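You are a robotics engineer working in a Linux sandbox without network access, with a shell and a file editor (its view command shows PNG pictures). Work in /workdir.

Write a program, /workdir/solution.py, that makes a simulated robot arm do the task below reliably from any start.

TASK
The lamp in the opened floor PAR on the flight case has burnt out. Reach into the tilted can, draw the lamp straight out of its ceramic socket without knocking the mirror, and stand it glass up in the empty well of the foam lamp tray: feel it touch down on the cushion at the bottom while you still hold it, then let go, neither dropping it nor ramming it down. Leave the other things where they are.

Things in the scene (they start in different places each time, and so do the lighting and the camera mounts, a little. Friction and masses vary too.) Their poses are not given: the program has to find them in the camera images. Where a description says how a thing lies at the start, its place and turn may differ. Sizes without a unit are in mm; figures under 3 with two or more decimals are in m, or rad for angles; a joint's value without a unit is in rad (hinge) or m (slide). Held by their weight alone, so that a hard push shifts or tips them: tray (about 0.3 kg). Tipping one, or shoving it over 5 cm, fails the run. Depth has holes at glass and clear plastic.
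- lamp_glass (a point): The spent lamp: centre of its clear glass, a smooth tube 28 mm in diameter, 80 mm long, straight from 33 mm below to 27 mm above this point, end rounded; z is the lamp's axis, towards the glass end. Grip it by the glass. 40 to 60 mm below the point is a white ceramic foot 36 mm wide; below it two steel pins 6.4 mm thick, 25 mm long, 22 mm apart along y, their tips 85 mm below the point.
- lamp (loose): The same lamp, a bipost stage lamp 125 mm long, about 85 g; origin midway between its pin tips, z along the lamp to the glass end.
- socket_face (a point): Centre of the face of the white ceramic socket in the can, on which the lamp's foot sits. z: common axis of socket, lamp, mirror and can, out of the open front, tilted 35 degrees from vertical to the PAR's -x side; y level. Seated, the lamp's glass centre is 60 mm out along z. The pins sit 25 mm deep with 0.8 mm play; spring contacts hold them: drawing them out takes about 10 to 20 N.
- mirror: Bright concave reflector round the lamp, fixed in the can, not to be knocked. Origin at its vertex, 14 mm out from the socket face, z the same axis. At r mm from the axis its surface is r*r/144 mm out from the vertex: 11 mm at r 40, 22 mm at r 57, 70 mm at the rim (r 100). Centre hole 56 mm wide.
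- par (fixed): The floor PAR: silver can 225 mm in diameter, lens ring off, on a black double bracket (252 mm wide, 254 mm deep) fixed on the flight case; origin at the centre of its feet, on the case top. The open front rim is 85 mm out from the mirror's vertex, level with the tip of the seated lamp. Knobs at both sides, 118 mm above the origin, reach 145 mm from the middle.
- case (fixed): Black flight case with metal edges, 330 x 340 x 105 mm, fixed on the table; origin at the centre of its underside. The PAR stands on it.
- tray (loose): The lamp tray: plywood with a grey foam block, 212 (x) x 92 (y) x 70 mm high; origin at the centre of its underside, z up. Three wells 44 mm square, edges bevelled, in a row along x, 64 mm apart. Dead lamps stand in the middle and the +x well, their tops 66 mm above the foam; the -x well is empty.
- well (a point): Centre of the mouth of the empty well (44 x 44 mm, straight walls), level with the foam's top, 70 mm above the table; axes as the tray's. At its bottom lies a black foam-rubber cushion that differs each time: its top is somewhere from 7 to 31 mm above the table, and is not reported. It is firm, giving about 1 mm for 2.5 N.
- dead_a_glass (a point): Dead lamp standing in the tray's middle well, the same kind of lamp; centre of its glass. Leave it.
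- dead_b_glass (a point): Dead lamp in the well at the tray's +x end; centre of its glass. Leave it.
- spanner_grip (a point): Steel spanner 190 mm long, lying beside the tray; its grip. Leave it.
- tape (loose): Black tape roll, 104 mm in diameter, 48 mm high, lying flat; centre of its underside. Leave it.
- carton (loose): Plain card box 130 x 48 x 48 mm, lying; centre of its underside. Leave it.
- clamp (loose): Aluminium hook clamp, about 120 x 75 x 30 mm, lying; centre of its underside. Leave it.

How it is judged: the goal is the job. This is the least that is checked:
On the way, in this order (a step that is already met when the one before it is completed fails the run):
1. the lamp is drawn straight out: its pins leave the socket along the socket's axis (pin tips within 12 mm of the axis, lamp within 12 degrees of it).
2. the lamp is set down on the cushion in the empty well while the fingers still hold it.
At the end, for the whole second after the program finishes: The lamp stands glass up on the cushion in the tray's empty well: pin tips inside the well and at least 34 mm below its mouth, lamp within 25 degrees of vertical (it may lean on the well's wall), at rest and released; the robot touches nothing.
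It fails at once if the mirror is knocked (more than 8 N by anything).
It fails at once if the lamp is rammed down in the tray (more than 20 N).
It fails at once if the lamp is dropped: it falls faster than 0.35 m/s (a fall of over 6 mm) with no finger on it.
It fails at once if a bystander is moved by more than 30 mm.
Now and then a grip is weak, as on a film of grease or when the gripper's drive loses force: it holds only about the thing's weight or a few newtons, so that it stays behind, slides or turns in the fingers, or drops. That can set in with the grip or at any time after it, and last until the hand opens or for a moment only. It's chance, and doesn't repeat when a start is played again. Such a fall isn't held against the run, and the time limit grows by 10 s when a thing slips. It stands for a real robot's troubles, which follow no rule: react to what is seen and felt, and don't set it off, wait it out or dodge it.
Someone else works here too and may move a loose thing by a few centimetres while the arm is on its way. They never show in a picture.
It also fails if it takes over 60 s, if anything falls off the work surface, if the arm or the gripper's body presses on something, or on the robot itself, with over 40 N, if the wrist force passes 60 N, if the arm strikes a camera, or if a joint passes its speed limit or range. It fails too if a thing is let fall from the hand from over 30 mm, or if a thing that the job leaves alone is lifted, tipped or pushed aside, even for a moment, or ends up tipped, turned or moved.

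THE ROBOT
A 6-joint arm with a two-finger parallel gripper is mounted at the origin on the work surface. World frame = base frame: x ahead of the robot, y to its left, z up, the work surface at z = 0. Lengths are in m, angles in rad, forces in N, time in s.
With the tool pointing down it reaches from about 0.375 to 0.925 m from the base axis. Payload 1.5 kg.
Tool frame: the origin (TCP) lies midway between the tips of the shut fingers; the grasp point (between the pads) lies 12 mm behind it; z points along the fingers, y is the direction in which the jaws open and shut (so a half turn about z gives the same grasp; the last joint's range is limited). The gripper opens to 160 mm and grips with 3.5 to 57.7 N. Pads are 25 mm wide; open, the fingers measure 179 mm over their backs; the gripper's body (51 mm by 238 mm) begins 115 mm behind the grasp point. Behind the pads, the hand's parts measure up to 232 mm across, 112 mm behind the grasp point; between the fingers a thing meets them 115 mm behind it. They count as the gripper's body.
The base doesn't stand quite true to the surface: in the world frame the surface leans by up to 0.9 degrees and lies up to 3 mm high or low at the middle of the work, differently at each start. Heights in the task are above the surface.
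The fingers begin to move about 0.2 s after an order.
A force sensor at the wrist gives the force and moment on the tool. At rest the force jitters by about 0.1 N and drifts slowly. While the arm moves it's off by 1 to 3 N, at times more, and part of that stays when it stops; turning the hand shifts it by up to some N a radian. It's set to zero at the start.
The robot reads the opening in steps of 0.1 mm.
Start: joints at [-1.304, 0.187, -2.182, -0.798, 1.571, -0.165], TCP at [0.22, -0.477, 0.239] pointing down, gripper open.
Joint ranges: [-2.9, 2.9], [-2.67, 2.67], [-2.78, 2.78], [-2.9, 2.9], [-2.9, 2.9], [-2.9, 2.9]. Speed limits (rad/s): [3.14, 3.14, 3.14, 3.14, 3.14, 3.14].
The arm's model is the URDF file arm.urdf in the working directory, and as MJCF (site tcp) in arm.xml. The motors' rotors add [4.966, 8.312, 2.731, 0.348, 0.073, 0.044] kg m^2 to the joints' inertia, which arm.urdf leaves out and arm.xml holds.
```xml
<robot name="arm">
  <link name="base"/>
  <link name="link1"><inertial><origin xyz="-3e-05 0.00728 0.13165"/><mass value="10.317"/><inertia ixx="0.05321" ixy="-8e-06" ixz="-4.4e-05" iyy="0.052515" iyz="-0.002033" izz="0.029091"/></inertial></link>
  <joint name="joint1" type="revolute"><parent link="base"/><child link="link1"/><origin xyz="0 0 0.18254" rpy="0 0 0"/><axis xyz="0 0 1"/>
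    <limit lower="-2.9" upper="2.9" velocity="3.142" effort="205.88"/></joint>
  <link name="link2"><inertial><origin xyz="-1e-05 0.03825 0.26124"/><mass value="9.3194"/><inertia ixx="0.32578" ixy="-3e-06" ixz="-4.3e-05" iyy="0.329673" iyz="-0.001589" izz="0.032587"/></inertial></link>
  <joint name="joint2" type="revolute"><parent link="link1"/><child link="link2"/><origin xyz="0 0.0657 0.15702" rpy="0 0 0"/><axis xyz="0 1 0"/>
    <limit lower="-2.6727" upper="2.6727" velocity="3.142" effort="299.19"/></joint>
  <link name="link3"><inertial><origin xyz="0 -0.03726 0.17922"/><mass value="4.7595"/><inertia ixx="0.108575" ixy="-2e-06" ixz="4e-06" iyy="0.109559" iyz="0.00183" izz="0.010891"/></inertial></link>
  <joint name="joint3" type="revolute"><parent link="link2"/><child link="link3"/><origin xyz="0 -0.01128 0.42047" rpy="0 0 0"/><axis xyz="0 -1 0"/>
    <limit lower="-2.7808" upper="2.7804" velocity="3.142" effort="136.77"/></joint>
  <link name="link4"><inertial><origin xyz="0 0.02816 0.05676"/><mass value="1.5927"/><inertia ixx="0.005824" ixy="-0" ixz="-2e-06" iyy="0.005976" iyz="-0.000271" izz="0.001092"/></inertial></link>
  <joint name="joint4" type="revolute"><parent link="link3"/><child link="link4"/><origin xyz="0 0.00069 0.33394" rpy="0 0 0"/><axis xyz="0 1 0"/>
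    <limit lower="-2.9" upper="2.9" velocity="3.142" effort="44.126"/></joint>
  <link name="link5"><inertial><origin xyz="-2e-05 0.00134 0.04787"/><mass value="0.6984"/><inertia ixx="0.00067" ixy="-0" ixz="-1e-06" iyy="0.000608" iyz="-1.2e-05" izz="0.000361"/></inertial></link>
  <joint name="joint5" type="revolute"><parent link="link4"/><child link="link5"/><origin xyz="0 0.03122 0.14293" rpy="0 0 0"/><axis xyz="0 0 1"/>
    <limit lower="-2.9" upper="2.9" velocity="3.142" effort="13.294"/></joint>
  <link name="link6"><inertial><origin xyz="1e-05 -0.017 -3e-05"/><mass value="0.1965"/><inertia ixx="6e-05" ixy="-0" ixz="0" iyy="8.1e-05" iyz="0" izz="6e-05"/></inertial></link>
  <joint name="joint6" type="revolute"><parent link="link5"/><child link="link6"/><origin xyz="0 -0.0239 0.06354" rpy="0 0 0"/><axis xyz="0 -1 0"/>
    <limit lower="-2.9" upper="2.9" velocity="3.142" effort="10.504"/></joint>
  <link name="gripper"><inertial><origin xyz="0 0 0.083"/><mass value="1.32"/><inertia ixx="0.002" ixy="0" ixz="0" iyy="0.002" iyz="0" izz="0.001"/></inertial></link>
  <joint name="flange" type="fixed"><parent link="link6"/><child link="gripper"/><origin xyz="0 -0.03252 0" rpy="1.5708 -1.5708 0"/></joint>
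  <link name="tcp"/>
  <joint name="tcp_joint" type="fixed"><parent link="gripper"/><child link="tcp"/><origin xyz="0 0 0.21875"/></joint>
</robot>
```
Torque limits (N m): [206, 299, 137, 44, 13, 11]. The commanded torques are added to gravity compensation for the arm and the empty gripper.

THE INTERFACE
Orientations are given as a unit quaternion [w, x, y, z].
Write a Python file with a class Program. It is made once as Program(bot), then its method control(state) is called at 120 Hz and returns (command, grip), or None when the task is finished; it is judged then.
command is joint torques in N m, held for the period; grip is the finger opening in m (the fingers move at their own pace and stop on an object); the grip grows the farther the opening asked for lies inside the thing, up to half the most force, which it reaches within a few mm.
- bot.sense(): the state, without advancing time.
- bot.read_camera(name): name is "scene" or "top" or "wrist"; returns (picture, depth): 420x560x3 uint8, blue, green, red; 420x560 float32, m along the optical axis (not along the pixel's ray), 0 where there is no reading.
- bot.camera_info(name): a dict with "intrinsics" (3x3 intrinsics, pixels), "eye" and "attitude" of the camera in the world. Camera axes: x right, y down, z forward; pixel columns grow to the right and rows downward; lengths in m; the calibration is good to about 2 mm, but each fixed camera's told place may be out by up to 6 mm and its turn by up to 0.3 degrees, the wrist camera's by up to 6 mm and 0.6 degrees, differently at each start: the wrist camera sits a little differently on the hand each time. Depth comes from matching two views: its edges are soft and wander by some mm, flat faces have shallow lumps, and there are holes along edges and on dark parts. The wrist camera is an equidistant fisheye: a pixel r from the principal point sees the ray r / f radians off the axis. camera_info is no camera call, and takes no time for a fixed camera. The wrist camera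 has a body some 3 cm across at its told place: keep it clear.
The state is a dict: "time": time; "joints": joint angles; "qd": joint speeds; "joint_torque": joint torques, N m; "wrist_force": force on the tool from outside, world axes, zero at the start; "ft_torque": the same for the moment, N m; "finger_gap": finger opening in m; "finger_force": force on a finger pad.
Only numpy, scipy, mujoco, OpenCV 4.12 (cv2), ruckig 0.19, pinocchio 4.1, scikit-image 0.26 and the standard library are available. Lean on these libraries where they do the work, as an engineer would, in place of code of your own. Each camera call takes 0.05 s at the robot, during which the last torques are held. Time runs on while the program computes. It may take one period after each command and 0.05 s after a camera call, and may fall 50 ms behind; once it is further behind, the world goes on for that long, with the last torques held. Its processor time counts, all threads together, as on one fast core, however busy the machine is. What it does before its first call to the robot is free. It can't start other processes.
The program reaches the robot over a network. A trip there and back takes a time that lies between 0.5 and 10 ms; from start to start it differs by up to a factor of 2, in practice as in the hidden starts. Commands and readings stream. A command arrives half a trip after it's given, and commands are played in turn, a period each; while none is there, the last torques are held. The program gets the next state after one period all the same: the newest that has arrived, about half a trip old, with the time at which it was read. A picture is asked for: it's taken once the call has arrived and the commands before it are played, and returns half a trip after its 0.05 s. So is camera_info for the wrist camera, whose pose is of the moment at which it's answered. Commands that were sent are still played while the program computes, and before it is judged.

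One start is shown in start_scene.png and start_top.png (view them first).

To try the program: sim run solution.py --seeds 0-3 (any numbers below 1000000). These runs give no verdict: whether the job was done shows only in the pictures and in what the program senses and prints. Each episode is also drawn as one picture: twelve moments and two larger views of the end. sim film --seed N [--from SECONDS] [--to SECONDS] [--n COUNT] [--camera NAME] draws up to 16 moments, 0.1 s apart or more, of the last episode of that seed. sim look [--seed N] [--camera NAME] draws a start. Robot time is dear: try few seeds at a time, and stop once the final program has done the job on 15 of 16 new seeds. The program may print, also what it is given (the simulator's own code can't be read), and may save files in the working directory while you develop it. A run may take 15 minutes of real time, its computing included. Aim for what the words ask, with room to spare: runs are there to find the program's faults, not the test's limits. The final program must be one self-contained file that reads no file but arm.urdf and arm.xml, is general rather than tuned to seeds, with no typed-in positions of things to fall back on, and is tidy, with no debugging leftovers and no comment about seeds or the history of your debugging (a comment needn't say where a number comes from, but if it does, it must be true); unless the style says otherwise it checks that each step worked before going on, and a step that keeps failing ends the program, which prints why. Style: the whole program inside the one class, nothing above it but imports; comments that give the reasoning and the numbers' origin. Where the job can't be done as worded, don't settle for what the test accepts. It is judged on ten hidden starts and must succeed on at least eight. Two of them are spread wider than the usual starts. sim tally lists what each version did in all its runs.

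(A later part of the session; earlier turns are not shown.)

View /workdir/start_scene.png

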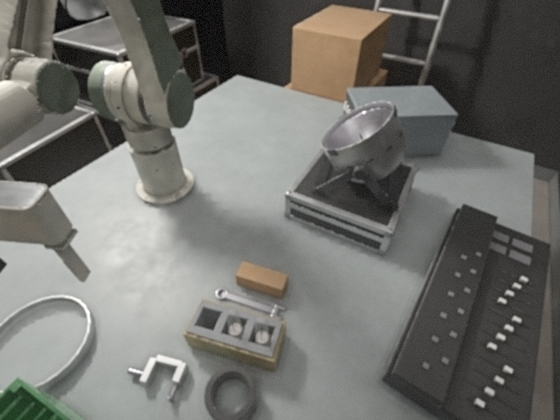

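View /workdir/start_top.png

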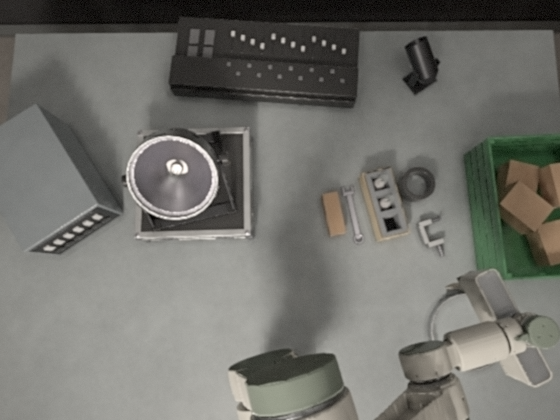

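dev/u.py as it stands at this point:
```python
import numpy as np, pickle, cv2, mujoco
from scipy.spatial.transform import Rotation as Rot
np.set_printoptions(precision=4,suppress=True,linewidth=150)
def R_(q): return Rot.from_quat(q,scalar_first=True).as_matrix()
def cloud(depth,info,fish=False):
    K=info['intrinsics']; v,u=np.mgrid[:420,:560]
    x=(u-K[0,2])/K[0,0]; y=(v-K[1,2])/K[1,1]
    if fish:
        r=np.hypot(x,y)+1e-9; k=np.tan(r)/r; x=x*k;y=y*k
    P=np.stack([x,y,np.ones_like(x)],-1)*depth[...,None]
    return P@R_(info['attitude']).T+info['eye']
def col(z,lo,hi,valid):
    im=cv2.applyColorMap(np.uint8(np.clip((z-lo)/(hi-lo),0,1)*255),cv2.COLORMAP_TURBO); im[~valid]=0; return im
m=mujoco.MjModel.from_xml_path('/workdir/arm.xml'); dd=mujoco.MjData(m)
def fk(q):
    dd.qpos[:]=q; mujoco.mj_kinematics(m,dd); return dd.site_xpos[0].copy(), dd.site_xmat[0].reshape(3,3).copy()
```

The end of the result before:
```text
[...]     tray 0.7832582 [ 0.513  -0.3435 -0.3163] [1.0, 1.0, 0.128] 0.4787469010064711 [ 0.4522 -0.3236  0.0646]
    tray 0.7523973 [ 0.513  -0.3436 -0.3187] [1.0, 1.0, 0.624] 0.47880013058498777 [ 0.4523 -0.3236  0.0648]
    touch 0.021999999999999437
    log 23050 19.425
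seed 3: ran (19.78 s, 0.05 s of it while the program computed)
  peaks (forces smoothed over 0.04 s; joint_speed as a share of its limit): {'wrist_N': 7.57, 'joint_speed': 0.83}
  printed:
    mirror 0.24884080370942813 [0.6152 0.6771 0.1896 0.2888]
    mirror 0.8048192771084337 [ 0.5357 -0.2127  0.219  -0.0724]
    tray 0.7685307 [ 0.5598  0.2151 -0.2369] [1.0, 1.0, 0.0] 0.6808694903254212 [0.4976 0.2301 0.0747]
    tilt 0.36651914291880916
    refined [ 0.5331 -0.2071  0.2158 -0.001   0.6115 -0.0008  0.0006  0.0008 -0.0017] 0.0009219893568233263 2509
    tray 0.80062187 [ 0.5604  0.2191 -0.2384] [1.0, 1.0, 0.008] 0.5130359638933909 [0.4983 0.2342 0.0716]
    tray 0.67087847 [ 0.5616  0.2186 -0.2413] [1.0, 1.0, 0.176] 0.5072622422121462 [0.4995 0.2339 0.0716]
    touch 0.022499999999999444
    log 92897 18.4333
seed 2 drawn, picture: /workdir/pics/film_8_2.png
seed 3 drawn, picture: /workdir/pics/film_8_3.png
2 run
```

```bash
cd /workdir/dev; cat > lg.py <<'E'
from u import *
import sys
log,sh,at=pickle.load(open(f'r_{sys.argv[1]}.pkl','rb'))
t0,t1,st=float(sys.argv[2]),float(sys.argv[3]),int(sys.argv[4])
print([round(s[4]['time'],2) for s in sh]); v=np.array([l[0]['qd'] for l in log]); print(abs(v).max(0),abs(v).argmax(0)/120)
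for i in range(1,len(log),st):
    s=log[i][0]
    if t0<=s['time']<=t1:
        p,R=fk(s['joints']); pr,Rr=fk(log[i-1][1])
        print('%.2f'%s['time'],'ax %.1f z %.1f'%(1000*(p-at['vertex'])@at['axis'],1000*p[2]),'err',np.round(1000*R.T@(p-pr),1),'F',np.round(R.T@s['wrist_force'],1),'M',np.round(R.T@s['ft_torque'],2),'g %.1f f %.1f'%(1000*s['finger_gap'],s['finger_force']))
E
cat > sv.py <<'E'
from u import *
import sys
rows=[]
for k in sys.argv[1:]:
    log,sh,at=pickle.load(open(f'r_{k}.pkl','rb'))
    W=[s for s in sh if s[0]=='wrist'][-7:]
    c=lambda a:cv2.resize(a[130:340,190:310],None,fx=2.4,fy=2.4,interpolation=0)
    rows.append(np.hstack([c(s[1]) for s in W])); rows.append(np.hstack([c(col(s[2],.14,.34,s[2]>0)) for s in W]))
cv2.imwrite('a.png',np.vstack(rows))
E
python3 sv.py 23050 92897; python3 lg.py 23050 7.3 10.6 6;python3 lg.py 23050 16.5 18.2 6
```

View /workdir/dev/a.png

View /workdir/pics/film_8_2.png

```text
[0.05, 2.97, 4.82, 6.92, 7.68, 9.57, 12.97, 14.48, 17.53, 19.37]
[2.4271 1.3733 1.8371 3.3004 1.004  2.9491] [ 1.7583  1.9167 10.05    9.9667  1.9083  1.7333]
7.31 ax 37.2 z 247.0 err [ 0.   0.1 -0.2] F [-0.  -0.6 -0.4] M [-0.   -0.76  0.01] g 42.8 f 0.0
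7.36 ax 37.2 z 247.0 err [ 0.   0.1 -0.2] F [-0.2 -0.5 -0.3] M [ 0.   -0.76  0.01] g 33.0 f 0.0
7.41 ax 37.2 z 246.9 err [-0.1 -0.5 -0.2] F [ 0.3 -1.7  0.6] M [ 0.25 -0.61 -0.01] g 27.3 f 28.8
7.46 ax 37.2 z 246.9 err [-0.1 -0.5 -0.2] F [ 0.4 -1.5  0.4] M [ 0.24 -0.63 -0.02] g 27.3 f 28.8
7.51 ax 37.2 z 246.9 err [-0.1 -0.5 -0.2] F [ 0.2 -1.3  0.6] M [ 0.2  -0.63 -0.02] g 27.3 f 28.8
7.56 ax 37.2 z 246.9 err [-0.1 -0.5 -0.2] F [ 0.3 -1.2  0.4] M [ 0.21 -0.63 -0.01] g 27.3 f 28.8
7.61 ax 37.2 z 246.9 err [-0.1 -0.5 -0.2] F [ 0.5 -1.4  0.4] M [ 0.21 -0.63 -0.01] g 27.3 f 28.8
7.66 ax 37.2 z 246.9 err [-0.1 -0.5 -0.2] F [ 0.4 -1.4  0.4] M [ 0.2  -0.63 -0.02] g 27.3 f 28.8
7.77 ax 37.2 z 246.9 err [-0.1 -0.5 -0. ] F [ 0.8 -1.6  1.1] M [ 0.25 -0.54 -0.01] g 27.3 f 28.8
7.82 ax 37.8 z 247.1 err [-0.6 -0.2  0.6] F [ 0.2 -1.7  7.5] M [ 0.48 -0.44  0.  ] g 27.3 f 28.8
7.87 ax 39.3 z 248.5 err [-0.3 -0.4  0.4] F [-0.6 -1.2  6.4] M [ 0.26 -0.83  0.01] g 27.3 f 28.8
7.92 ax 40.6 z 249.6 err [-0.3 -0.4  0.3] F [-0.7 -0.7  6.7] M [ 0.21 -0.88  0.01] g 27.3 f 28.8
7.97 ax 41.9 z 250.6 err [-0.3 -0.4  0.3] F [-0.5 -0.6  6.6] M [ 0.16 -0.91  0.01] g 27.3 f 28.8
8.02 ax 43.1 z 251.6 err [-0.3 -0.4  0.3] F [-0.3 -0.5  6.6] M [ 0.11 -0.9   0.  ] g 27.3 f 28.8
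8.07 ax 44.4 z 252.7 err [-0.3 -0.5  0.3] F [-0.5 -1.1  6.2] M [ 0.06 -0.89  0.  ] g 27.3 f 28.8
8.12 ax 45.6 z 253.7 err [-0.3 -0.5  0.3] F [-0.3 -0.8  6.3] M [ 0.03 -0.88  0.01] g 27.3 f 28.8
8.17 ax 46.9 z 254.7 err [-0.3 -0.5  0.3] F [-0.5 -0.   6.7] M [-0.   -0.88  0.  ] g 27.3 f 28.8
8.22 ax 48.1 z 255.7 err [-0.3 -0.5  0.3] F [-0.8 -0.2  6.7] M [-0.05 -0.87  0.01] g 27.3 f 28.8
8.27 ax 49.4 z 256.7 err [-0.3 -0.5  0.4] F [-1.1 -0.2  6.6] M [-0.06 -0.87  0.01] g 27.3 f 28.8
8.32 ax 50.6 z 257.8 err [-0.3 -0.5  0.3] F [-0.8 -0.2  6.8] M [-0.06 -0.88  0.01] g 27.3 f 28.8
8.37 ax 51.9 z 258.8 err [-0.2 -0.5  0.3] F [-0.8 -0.2  6.3] M [-0.07 -0.9   0.01] g 27.3 f 28.8
8.42 ax 53.2 z 259.8 err [-0.2 -0.5  0.3] F [-0.4 -0.   6.6] M [-0.07 -0.88 -0.  ] g 27.3 f 28.8
8.47 ax 55.1 z 261.8 err [ 0.4 -0.9 -0.3] F [-0.1  0.   0.9] M [-0.   -0.91  0.  ] g 27.3 f 28.8
8.52 ax 56.6 z 263.2 err [ 0.8 -0.9 -0.6] F [-0.4  0.2  0.2] M [-0.08 -0.94  0.  ] g 27.3 f 28.8
8.57 ax 57.3 z 263.4 err [ 0.2 -0.8 -0.1] F [-1.  -0.   1.2] M [-0.01 -0.93  0.01] g 27.3 f 28.8
8.62 ax 58.3 z 264.0 err [-0.2 -0.8  0.2] F [-1.3  0.3  1.2] M [-0.01 -0.94  0.01] g 27.3 f 28.8
8.67 ax 59.7 z 265.2 err [-0.1 -0.9  0. ] F [-0.4 -0.3  0.7] M [-0.01 -0.9  -0.  ] g 27.3 f 28.8
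8.72 ax 61.0 z 266.3 err [-0.  -0.9  0. ] F [-0.9 -0.2  1. ] M [ 0.  -0.9 -0. ] g 27.3 f 28.8
8.77 ax 62.1 z 267.1 err [-0.1 -0.9  0.1] F [-1.  -0.   1.2] M [-0.01 -0.91  0.01] g 27.3 f 28.8
8.82 ax 63.4 z 268.2 err [-0.1 -0.9  0.1] F [-0.4  0.1  1.1] M [-0.   -0.91  0.01] g 27.3 f 28.8
8.87 ax 64.7 z 269.3 err [-0.1 -0.9  0. ] F [-0.3 -0.5  0.4] M [-0.   -0.91 -0.  ] g 27.3 f 28.8
8.92 ax 65.9 z 270.2 err [-0.1 -0.9  0.1] F [-0.7 -0.2  1.1] M [-0.   -0.92 -0.  ] g 27.3 f 28.8
8.97 ax 67.1 z 271.2 err [-0.2 -0.9  0.1] F [-0.9 -0.4  1.2] M [-0.   -0.92  0.01] g 27.3 f 28.8
9.02 ax 68.4 z 272.2 err [-0.2 -0.9  0.1] F [-0.9 -0.2  0.5] M [ 0.01 -0.91  0.01] g 27.3 f 28.8
9.07 ax 69.6 z 273.3 err [-0.2 -0.9  0.1] F [-0.8 -0.3  0.7] M [-0.   -0.91  0.  ] g 27.3 f 28.8
9.12 ax 70.8 z 274.2 err [-0.2 -0.9  0.1] F [-0.5 -0.5  0.5] M [-0.01 -0.91  0.  ] g 27.3 f 28.8
9.17 ax 72.1 z 275.2 err [-0.2 -0.9  0.2] F [-0.8  0.4  1. ] M [-0.   -0.92  0.  ] g 27.3 f 28.8
9.22 ax 73.4 z 276.3 err [-0.2 -0.9  0.1] F [-0.9 -0.2  1.2] M [ 0.   -0.91  0.01] g 27.3 f 28.8
9.27 ax 74.6 z 277.3 err [-0.1 -0.9  0.1] F [-0.8 -0.2  1.1] M [ 0.   -0.91  0.01] g 27.3 f 28.8
9.32 ax 75.9 z 278.4 err [-0.1 -0.9  0.1] F [-0.9 -0.1  0.7] M [-0.   -0.91  0.01] g 27.3 f 28.8
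9.37 ax 77.1 z 279.4 err [-0.1 -0.9  0.1] F [-0.7 -0.6  0.5] M [-0.01 -0.91  0.01] g 27.3 f 28.8
9.42 ax 78.3 z 280.3 err [-0.2 -0.9  0.1] F [-1.  -0.3  0.5] M [-0.   -0.91  0.  ] g 27.3 f 28.8
9.47 ax 78.8 z 280.9 err [ 0.1 -1.1 -0.3] F [ 0.1 -0.8 -0.7] M [ 0.06 -0.81  0.01] g 27.3 f 28.8
9.52 ax 78.0 z 279.8 err [-0.5 -0.6  0.5] F [-1.3  0.7  1.4] M [-0.06 -0.97  0.01] g 27.3 f 28.8
9.57 ax 78.2 z 280.1 err [-0.4 -0.7  0.2] F [-0.7 -0.1  0.4] M [ 0.01 -0.92  0.  ] g 27.3 f 28.8
9.67 ax 78.3 z 280.1 err [-0.4 -0.6  0.5] F [-0.4 -0.6  1.3] M [ 0.01 -0.89  0.01] g 27.3 f 28.8
9.72 ax 79.9 z 281.1 err [-0.8  0.1  1.4] F [-0.1 -0.   4. ] M [-0.03 -0.94 -0.01] g 27.3 f 28.8
9.77 ax 86.2 z 286.4 err [-0.6  0.3  1.1] F [-1.3  0.2  3.9] M [-0.03 -0.95  0.  ] g 27.3 f 28.8
9.82 ax 96.7 z 295.4 err [ 0.1 -0.1  0. ] F [-1.1  0.2  2.9] M [ 0.02 -0.88  0.01] g 27.3 f 28.8
9.87 ax 109.5 z 306.0 err [ 0.4 -0.1 -0.6] F [-1.  -0.5  1.5] M [ 0.01 -0.9   0.01] g 27.3 f 28.8
9.92 ax 123.1 z 317.0 err [ 0.4 -0.1 -0.9] F [-1.1  0.4 -0.1] M [-0.01 -0.92  0.01] g 27.3 f 28.8
9.97 ax 135.9 z 327.2 err [-0.2  0.  -0.6] F [-1.2  0.4 -1.1] M [ 0.01 -1.   -0.  ] g 27.3 f 28.8
10.02 ax 147.3 z 336.6 err [-1.   0.3 -0. ] F [-3.3 -0.7 -0.9] M [-0.02 -1.1   0.01] g 27.3 f 28.8
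10.07 ax 157.6 z 346.3 err [-0.8  0.5 -0.2] F [-2.4  0.4 -1.3] M [-0.03 -1.06  0.01] g 27.3 f 28.8
10.12 ax 166.0 z 355.3 err [-0.3  0.4 -0.5] F [-2.6  0.2  0.2] M [ 0.01 -0.97  0.01] g 27.3 f 28.8
10.17 ax 172.7 z 363.3 err [-0.4  0.6 -0.1] F [-1.8  0.   0.8] M [-0.01 -0.9  -0.  ] g 27.3 f 28.8
10.22 ax 179.8 z 372.2 err [-0.6  0.9  0.5] F [-1.8  0.4  2.4] M [-0.04 -0.81  0.  ] g 27.3 f 28.8
10.27 ax 189.3 z 383.9 err [-0.1  0.6 -0.3] F [-0.9  0.4  1.2] M [-0.01 -0.7  -0.  ] g 27.3 f 28.8
10.32 ax 199.5 z 396.7 err [ 0.7  0.1 -1.3] F [-0.3 -0.3  0.5] M [ 0.03 -0.49  0.01] g 27.3 f 28.8
10.37 ax 208.7 z 408.2 err [ 0.7  0.2 -1.1] F [ 0.2  0.3 -0.3] M [ 0.02 -0.36  0.  ] g 27.3 f 28.8
10.42 ax 217.2 z 418.6 err [ 0.4  0.3 -0.2] F [-0.  -0.5  0.2] M [ 0.06 -0.27  0.  ] g 27.3 f 28.8
10.47 ax 225.2 z 428.5 err [0.3 0.2 0.1] F [-0.  -0.9  0.5] M [ 0.09 -0.16  0.01] g 27.3 f 28.8
10.52 ax 232.3 z 437.3 err [ 0.4 -0.  -0.1] F [ 1.2 -2.  -0.4] M [ 0.1  -0.06  0.01] g 27.3 f 28.8
10.57 ax 237.8 z 444.1 err [ 0.4 -0.1 -0.1] F [ 1.1 -1.5  0.3] M [ 0.13 -0.    0.  ] g 27.3 f 28.8
[0.05, 2.97, 4.82, 6.92, 7.68, 9.57, 12.97, 14.48, 17.53, 19.37]
[2.4271 1.3733 1.8371 3.3004 1.004  2.9491] [ 1.7583  1.9167 10.05    9.9667  1.9083  1.7333]
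16.52 ax -30.1 z 106.2 err [-0.1  0.2  0. ] F [ 0.3 -0.1  1. ] M [ 0.02 -0.   -0.  ] g 27.3 f 28.8
16.57 ax -30.9 z 105.2 err [-0.1  0.2  0. ] F [ 0.1 -0.3  0.8] M [ 0.02 -0.   -0.01] g 27.3 f 28.8
16.62 ax -31.7 z 104.2 err [-0.   0.2 -0. ] F [-0.5 -0.5  1.2] M [ 0.02 -0.    0.  ] g 27.3 f 28.8
16.67 ax -32.6 z 103.2 err [-0.   0.2 -0. ] F [ 0.  -0.3  1.5] M [ 0.02 -0.01 -0.  ] g 27.3 f 28.8
16.72 ax -33.4 z 102.2 err [-0.   0.2 -0. ] F [ 0.1 -0.   1.1] M [ 0.03 -0.01 -0.  ] g 27.3 f 28.8
16.77 ax -34.2 z 101.2 err [-0.1  0.2 -0. ] F [-0.1  0.2  1.1] M [ 0.02 -0.01 -0.  ] g 27.3 f 28.8
16.82 ax -35.0 z 100.2 err [-0.1  0.2 -0. ] F [-0.2  0.2  1. ] M [ 0.02 -0.    0.  ] g 27.3 f 28.8
16.87 ax -35.8 z 99.2 err [-0.   0.2 -0. ] F [-0.1  0.3  1. ] M [0.02 0.   0.01] g 27.3 f 28.8
16.92 ax -36.6 z 98.2 err [-0.   0.2 -0. ] F [0.2 0.2 0.5] M [ 0.02 -0.   -0.  ] g 27.3 f 28.8
16.97 ax -37.4 z 97.2 err [-0.   0.2 -0. ] F [ 0.4 -0.1  1.1] M [ 0.03 -0.01 -0.01] g 27.3 f 28.8
17.02 ax -38.3 z 96.2 err [-0.1  0.2  0. ] F [ 0.4 -0.5  1.4] M [ 0.03 -0.01  0.  ] g 27.3 f 28.8
17.07 ax -39.1 z 95.2 err [-0.1  0.2  0. ] F [-0.1 -0.7  1.5] M [ 0.02 -0.01 -0.  ] g 27.3 f 28.8
17.12 ax -39.9 z 94.2 err [ 0.   0.2 -0.1] F [-0.1 -0.7  1.1] M [0.02 0.01 0.01] g 27.3 f 28.8
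17.17 ax -40.7 z 93.2 err [-0.   0.2 -0. ] F [-1.  -0.3  0.2] M [ 0.04 -0.05  0.01] g 27.3 f 28.8
17.22 ax -41.0 z 93.2 err [ 0.5  0.3 -0.3] F [-0.8 -0.8 -1.7] M [ 0.24 -0.34 -0.01] g 27.3 f 28.8
17.27 ax -40.6 z 93.4 err [ 0.1  0.1 -0.1] F [-0.1 -0.4  1.6] M [ 0.03 -0.02 -0.  ] g 27.3 f 28.8
17.32 ax -40.1 z 94.0 err [ 0.  0. -0.] F [-0.3 -0.7  1.2] M [ 0.04 -0.02 -0.  ] g 27.3 f 28.8
17.37 ax -39.7 z 94.7 err [ 0.2  0.1 -0.3] F [-0.2 -0.6  0.4] M [ 0.02 -0.01  0.01] g 27.3 f 28.8
17.42 ax -39.8 z 94.4 err [ 0.1  0.1 -0.1] F [ 0.  -0.4  1.4] M [0.03 0.01 0.01] g 27.3 f 28.8
17.47 ax -39.8 z 94.2 err [-0.2 -0.   0.2] F [-0.5 -0.3  2. ] M [ 0.04 -0.06  0.  ] g 27.3 f 28.8
17.52 ax -39.8 z 94.4 err [ 0.   0.  -0.1] F [ 0.2 -0.4  1.2] M [0.02 0.02 0.  ] g 27.3 f 28.8
17.62 ax -39.8 z 94.3 err [-0.1 -0.   0. ] F [-0.  -0.4  1.4] M [ 0.03 -0.02 -0.  ] g 27.3 f 28.8
17.67 ax -39.8 z 94.3 err [-0. -0. -0.] F [ 0.1 -0.3  1.5] M [ 0.02 -0.   -0.  ] g 27.3 f 28.8
17.72 ax -39.8 z 94.4 err [ 0.   0.  -0.1] F [ 0.2 -0.3  1.2] M [ 0.02 -0.    0.  ] g 27.3 f 28.8
17.77 ax -39.8 z 94.4 err [-0. -0. -0.] F [ 0.2 -0.4  1.5] M [ 0.02 -0.01  0.  ] g 27.3 f 28.8
17.82 ax -39.8 z 94.4 err [-0. -0. -0.] F [ 0.1 -0.4  0.7] M [ 0.03 -0.02 -0.  ] g 28.7 f 0.0
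17.87 ax -39.7 z 94.6 err [ 0.2  0.1 -0.2] F [ 0.2 -0.4  0. ] M [ 0.02  0.01 -0.01] g 35.5 f 0.0
17.92 ax -39.7 z 94.6 err [ 0.2  0.1 -0.2] F [ 0.1 -0.1  0.1] M [ 0.03 -0.01 -0.01] g 43.9 f 0.0
17.97 ax -39.8 z 94.5 err [ 0.1  0.  -0.1] F [ 0.1 -0.3  0.5] M [ 0.03 -0.01  0.  ] g 47.8 f 0.0
18.02 ax -39.8 z 94.5 err [ 0.2  0.  -0.2] F [ 0.1 -0.   0.1] M [ 0.02 -0.01 -0.  ] g 49.3 f 0.0
18.07 ax -39.7 z 94.5 err [ 0.2  0.  -0.2] F [ 0.2 -0.1  0.1] M [ 0.02 -0.01 -0.  ] g 49.8 f 0.0
18.12 ax -39.8 z 94.5 err [ 0.1  0.  -0.2] F [ 0.2 -0.3  0.2] M [ 0.02 -0.01 -0.  ] g 49.9 f 0.0
18.17 ax -39.8 z 94.5 err [ 0.1  0.  -0.2] F [ 0.2 -0.3  0.1] M [ 0.01 -0.01  0.01] g 49.9 f 0.0
```

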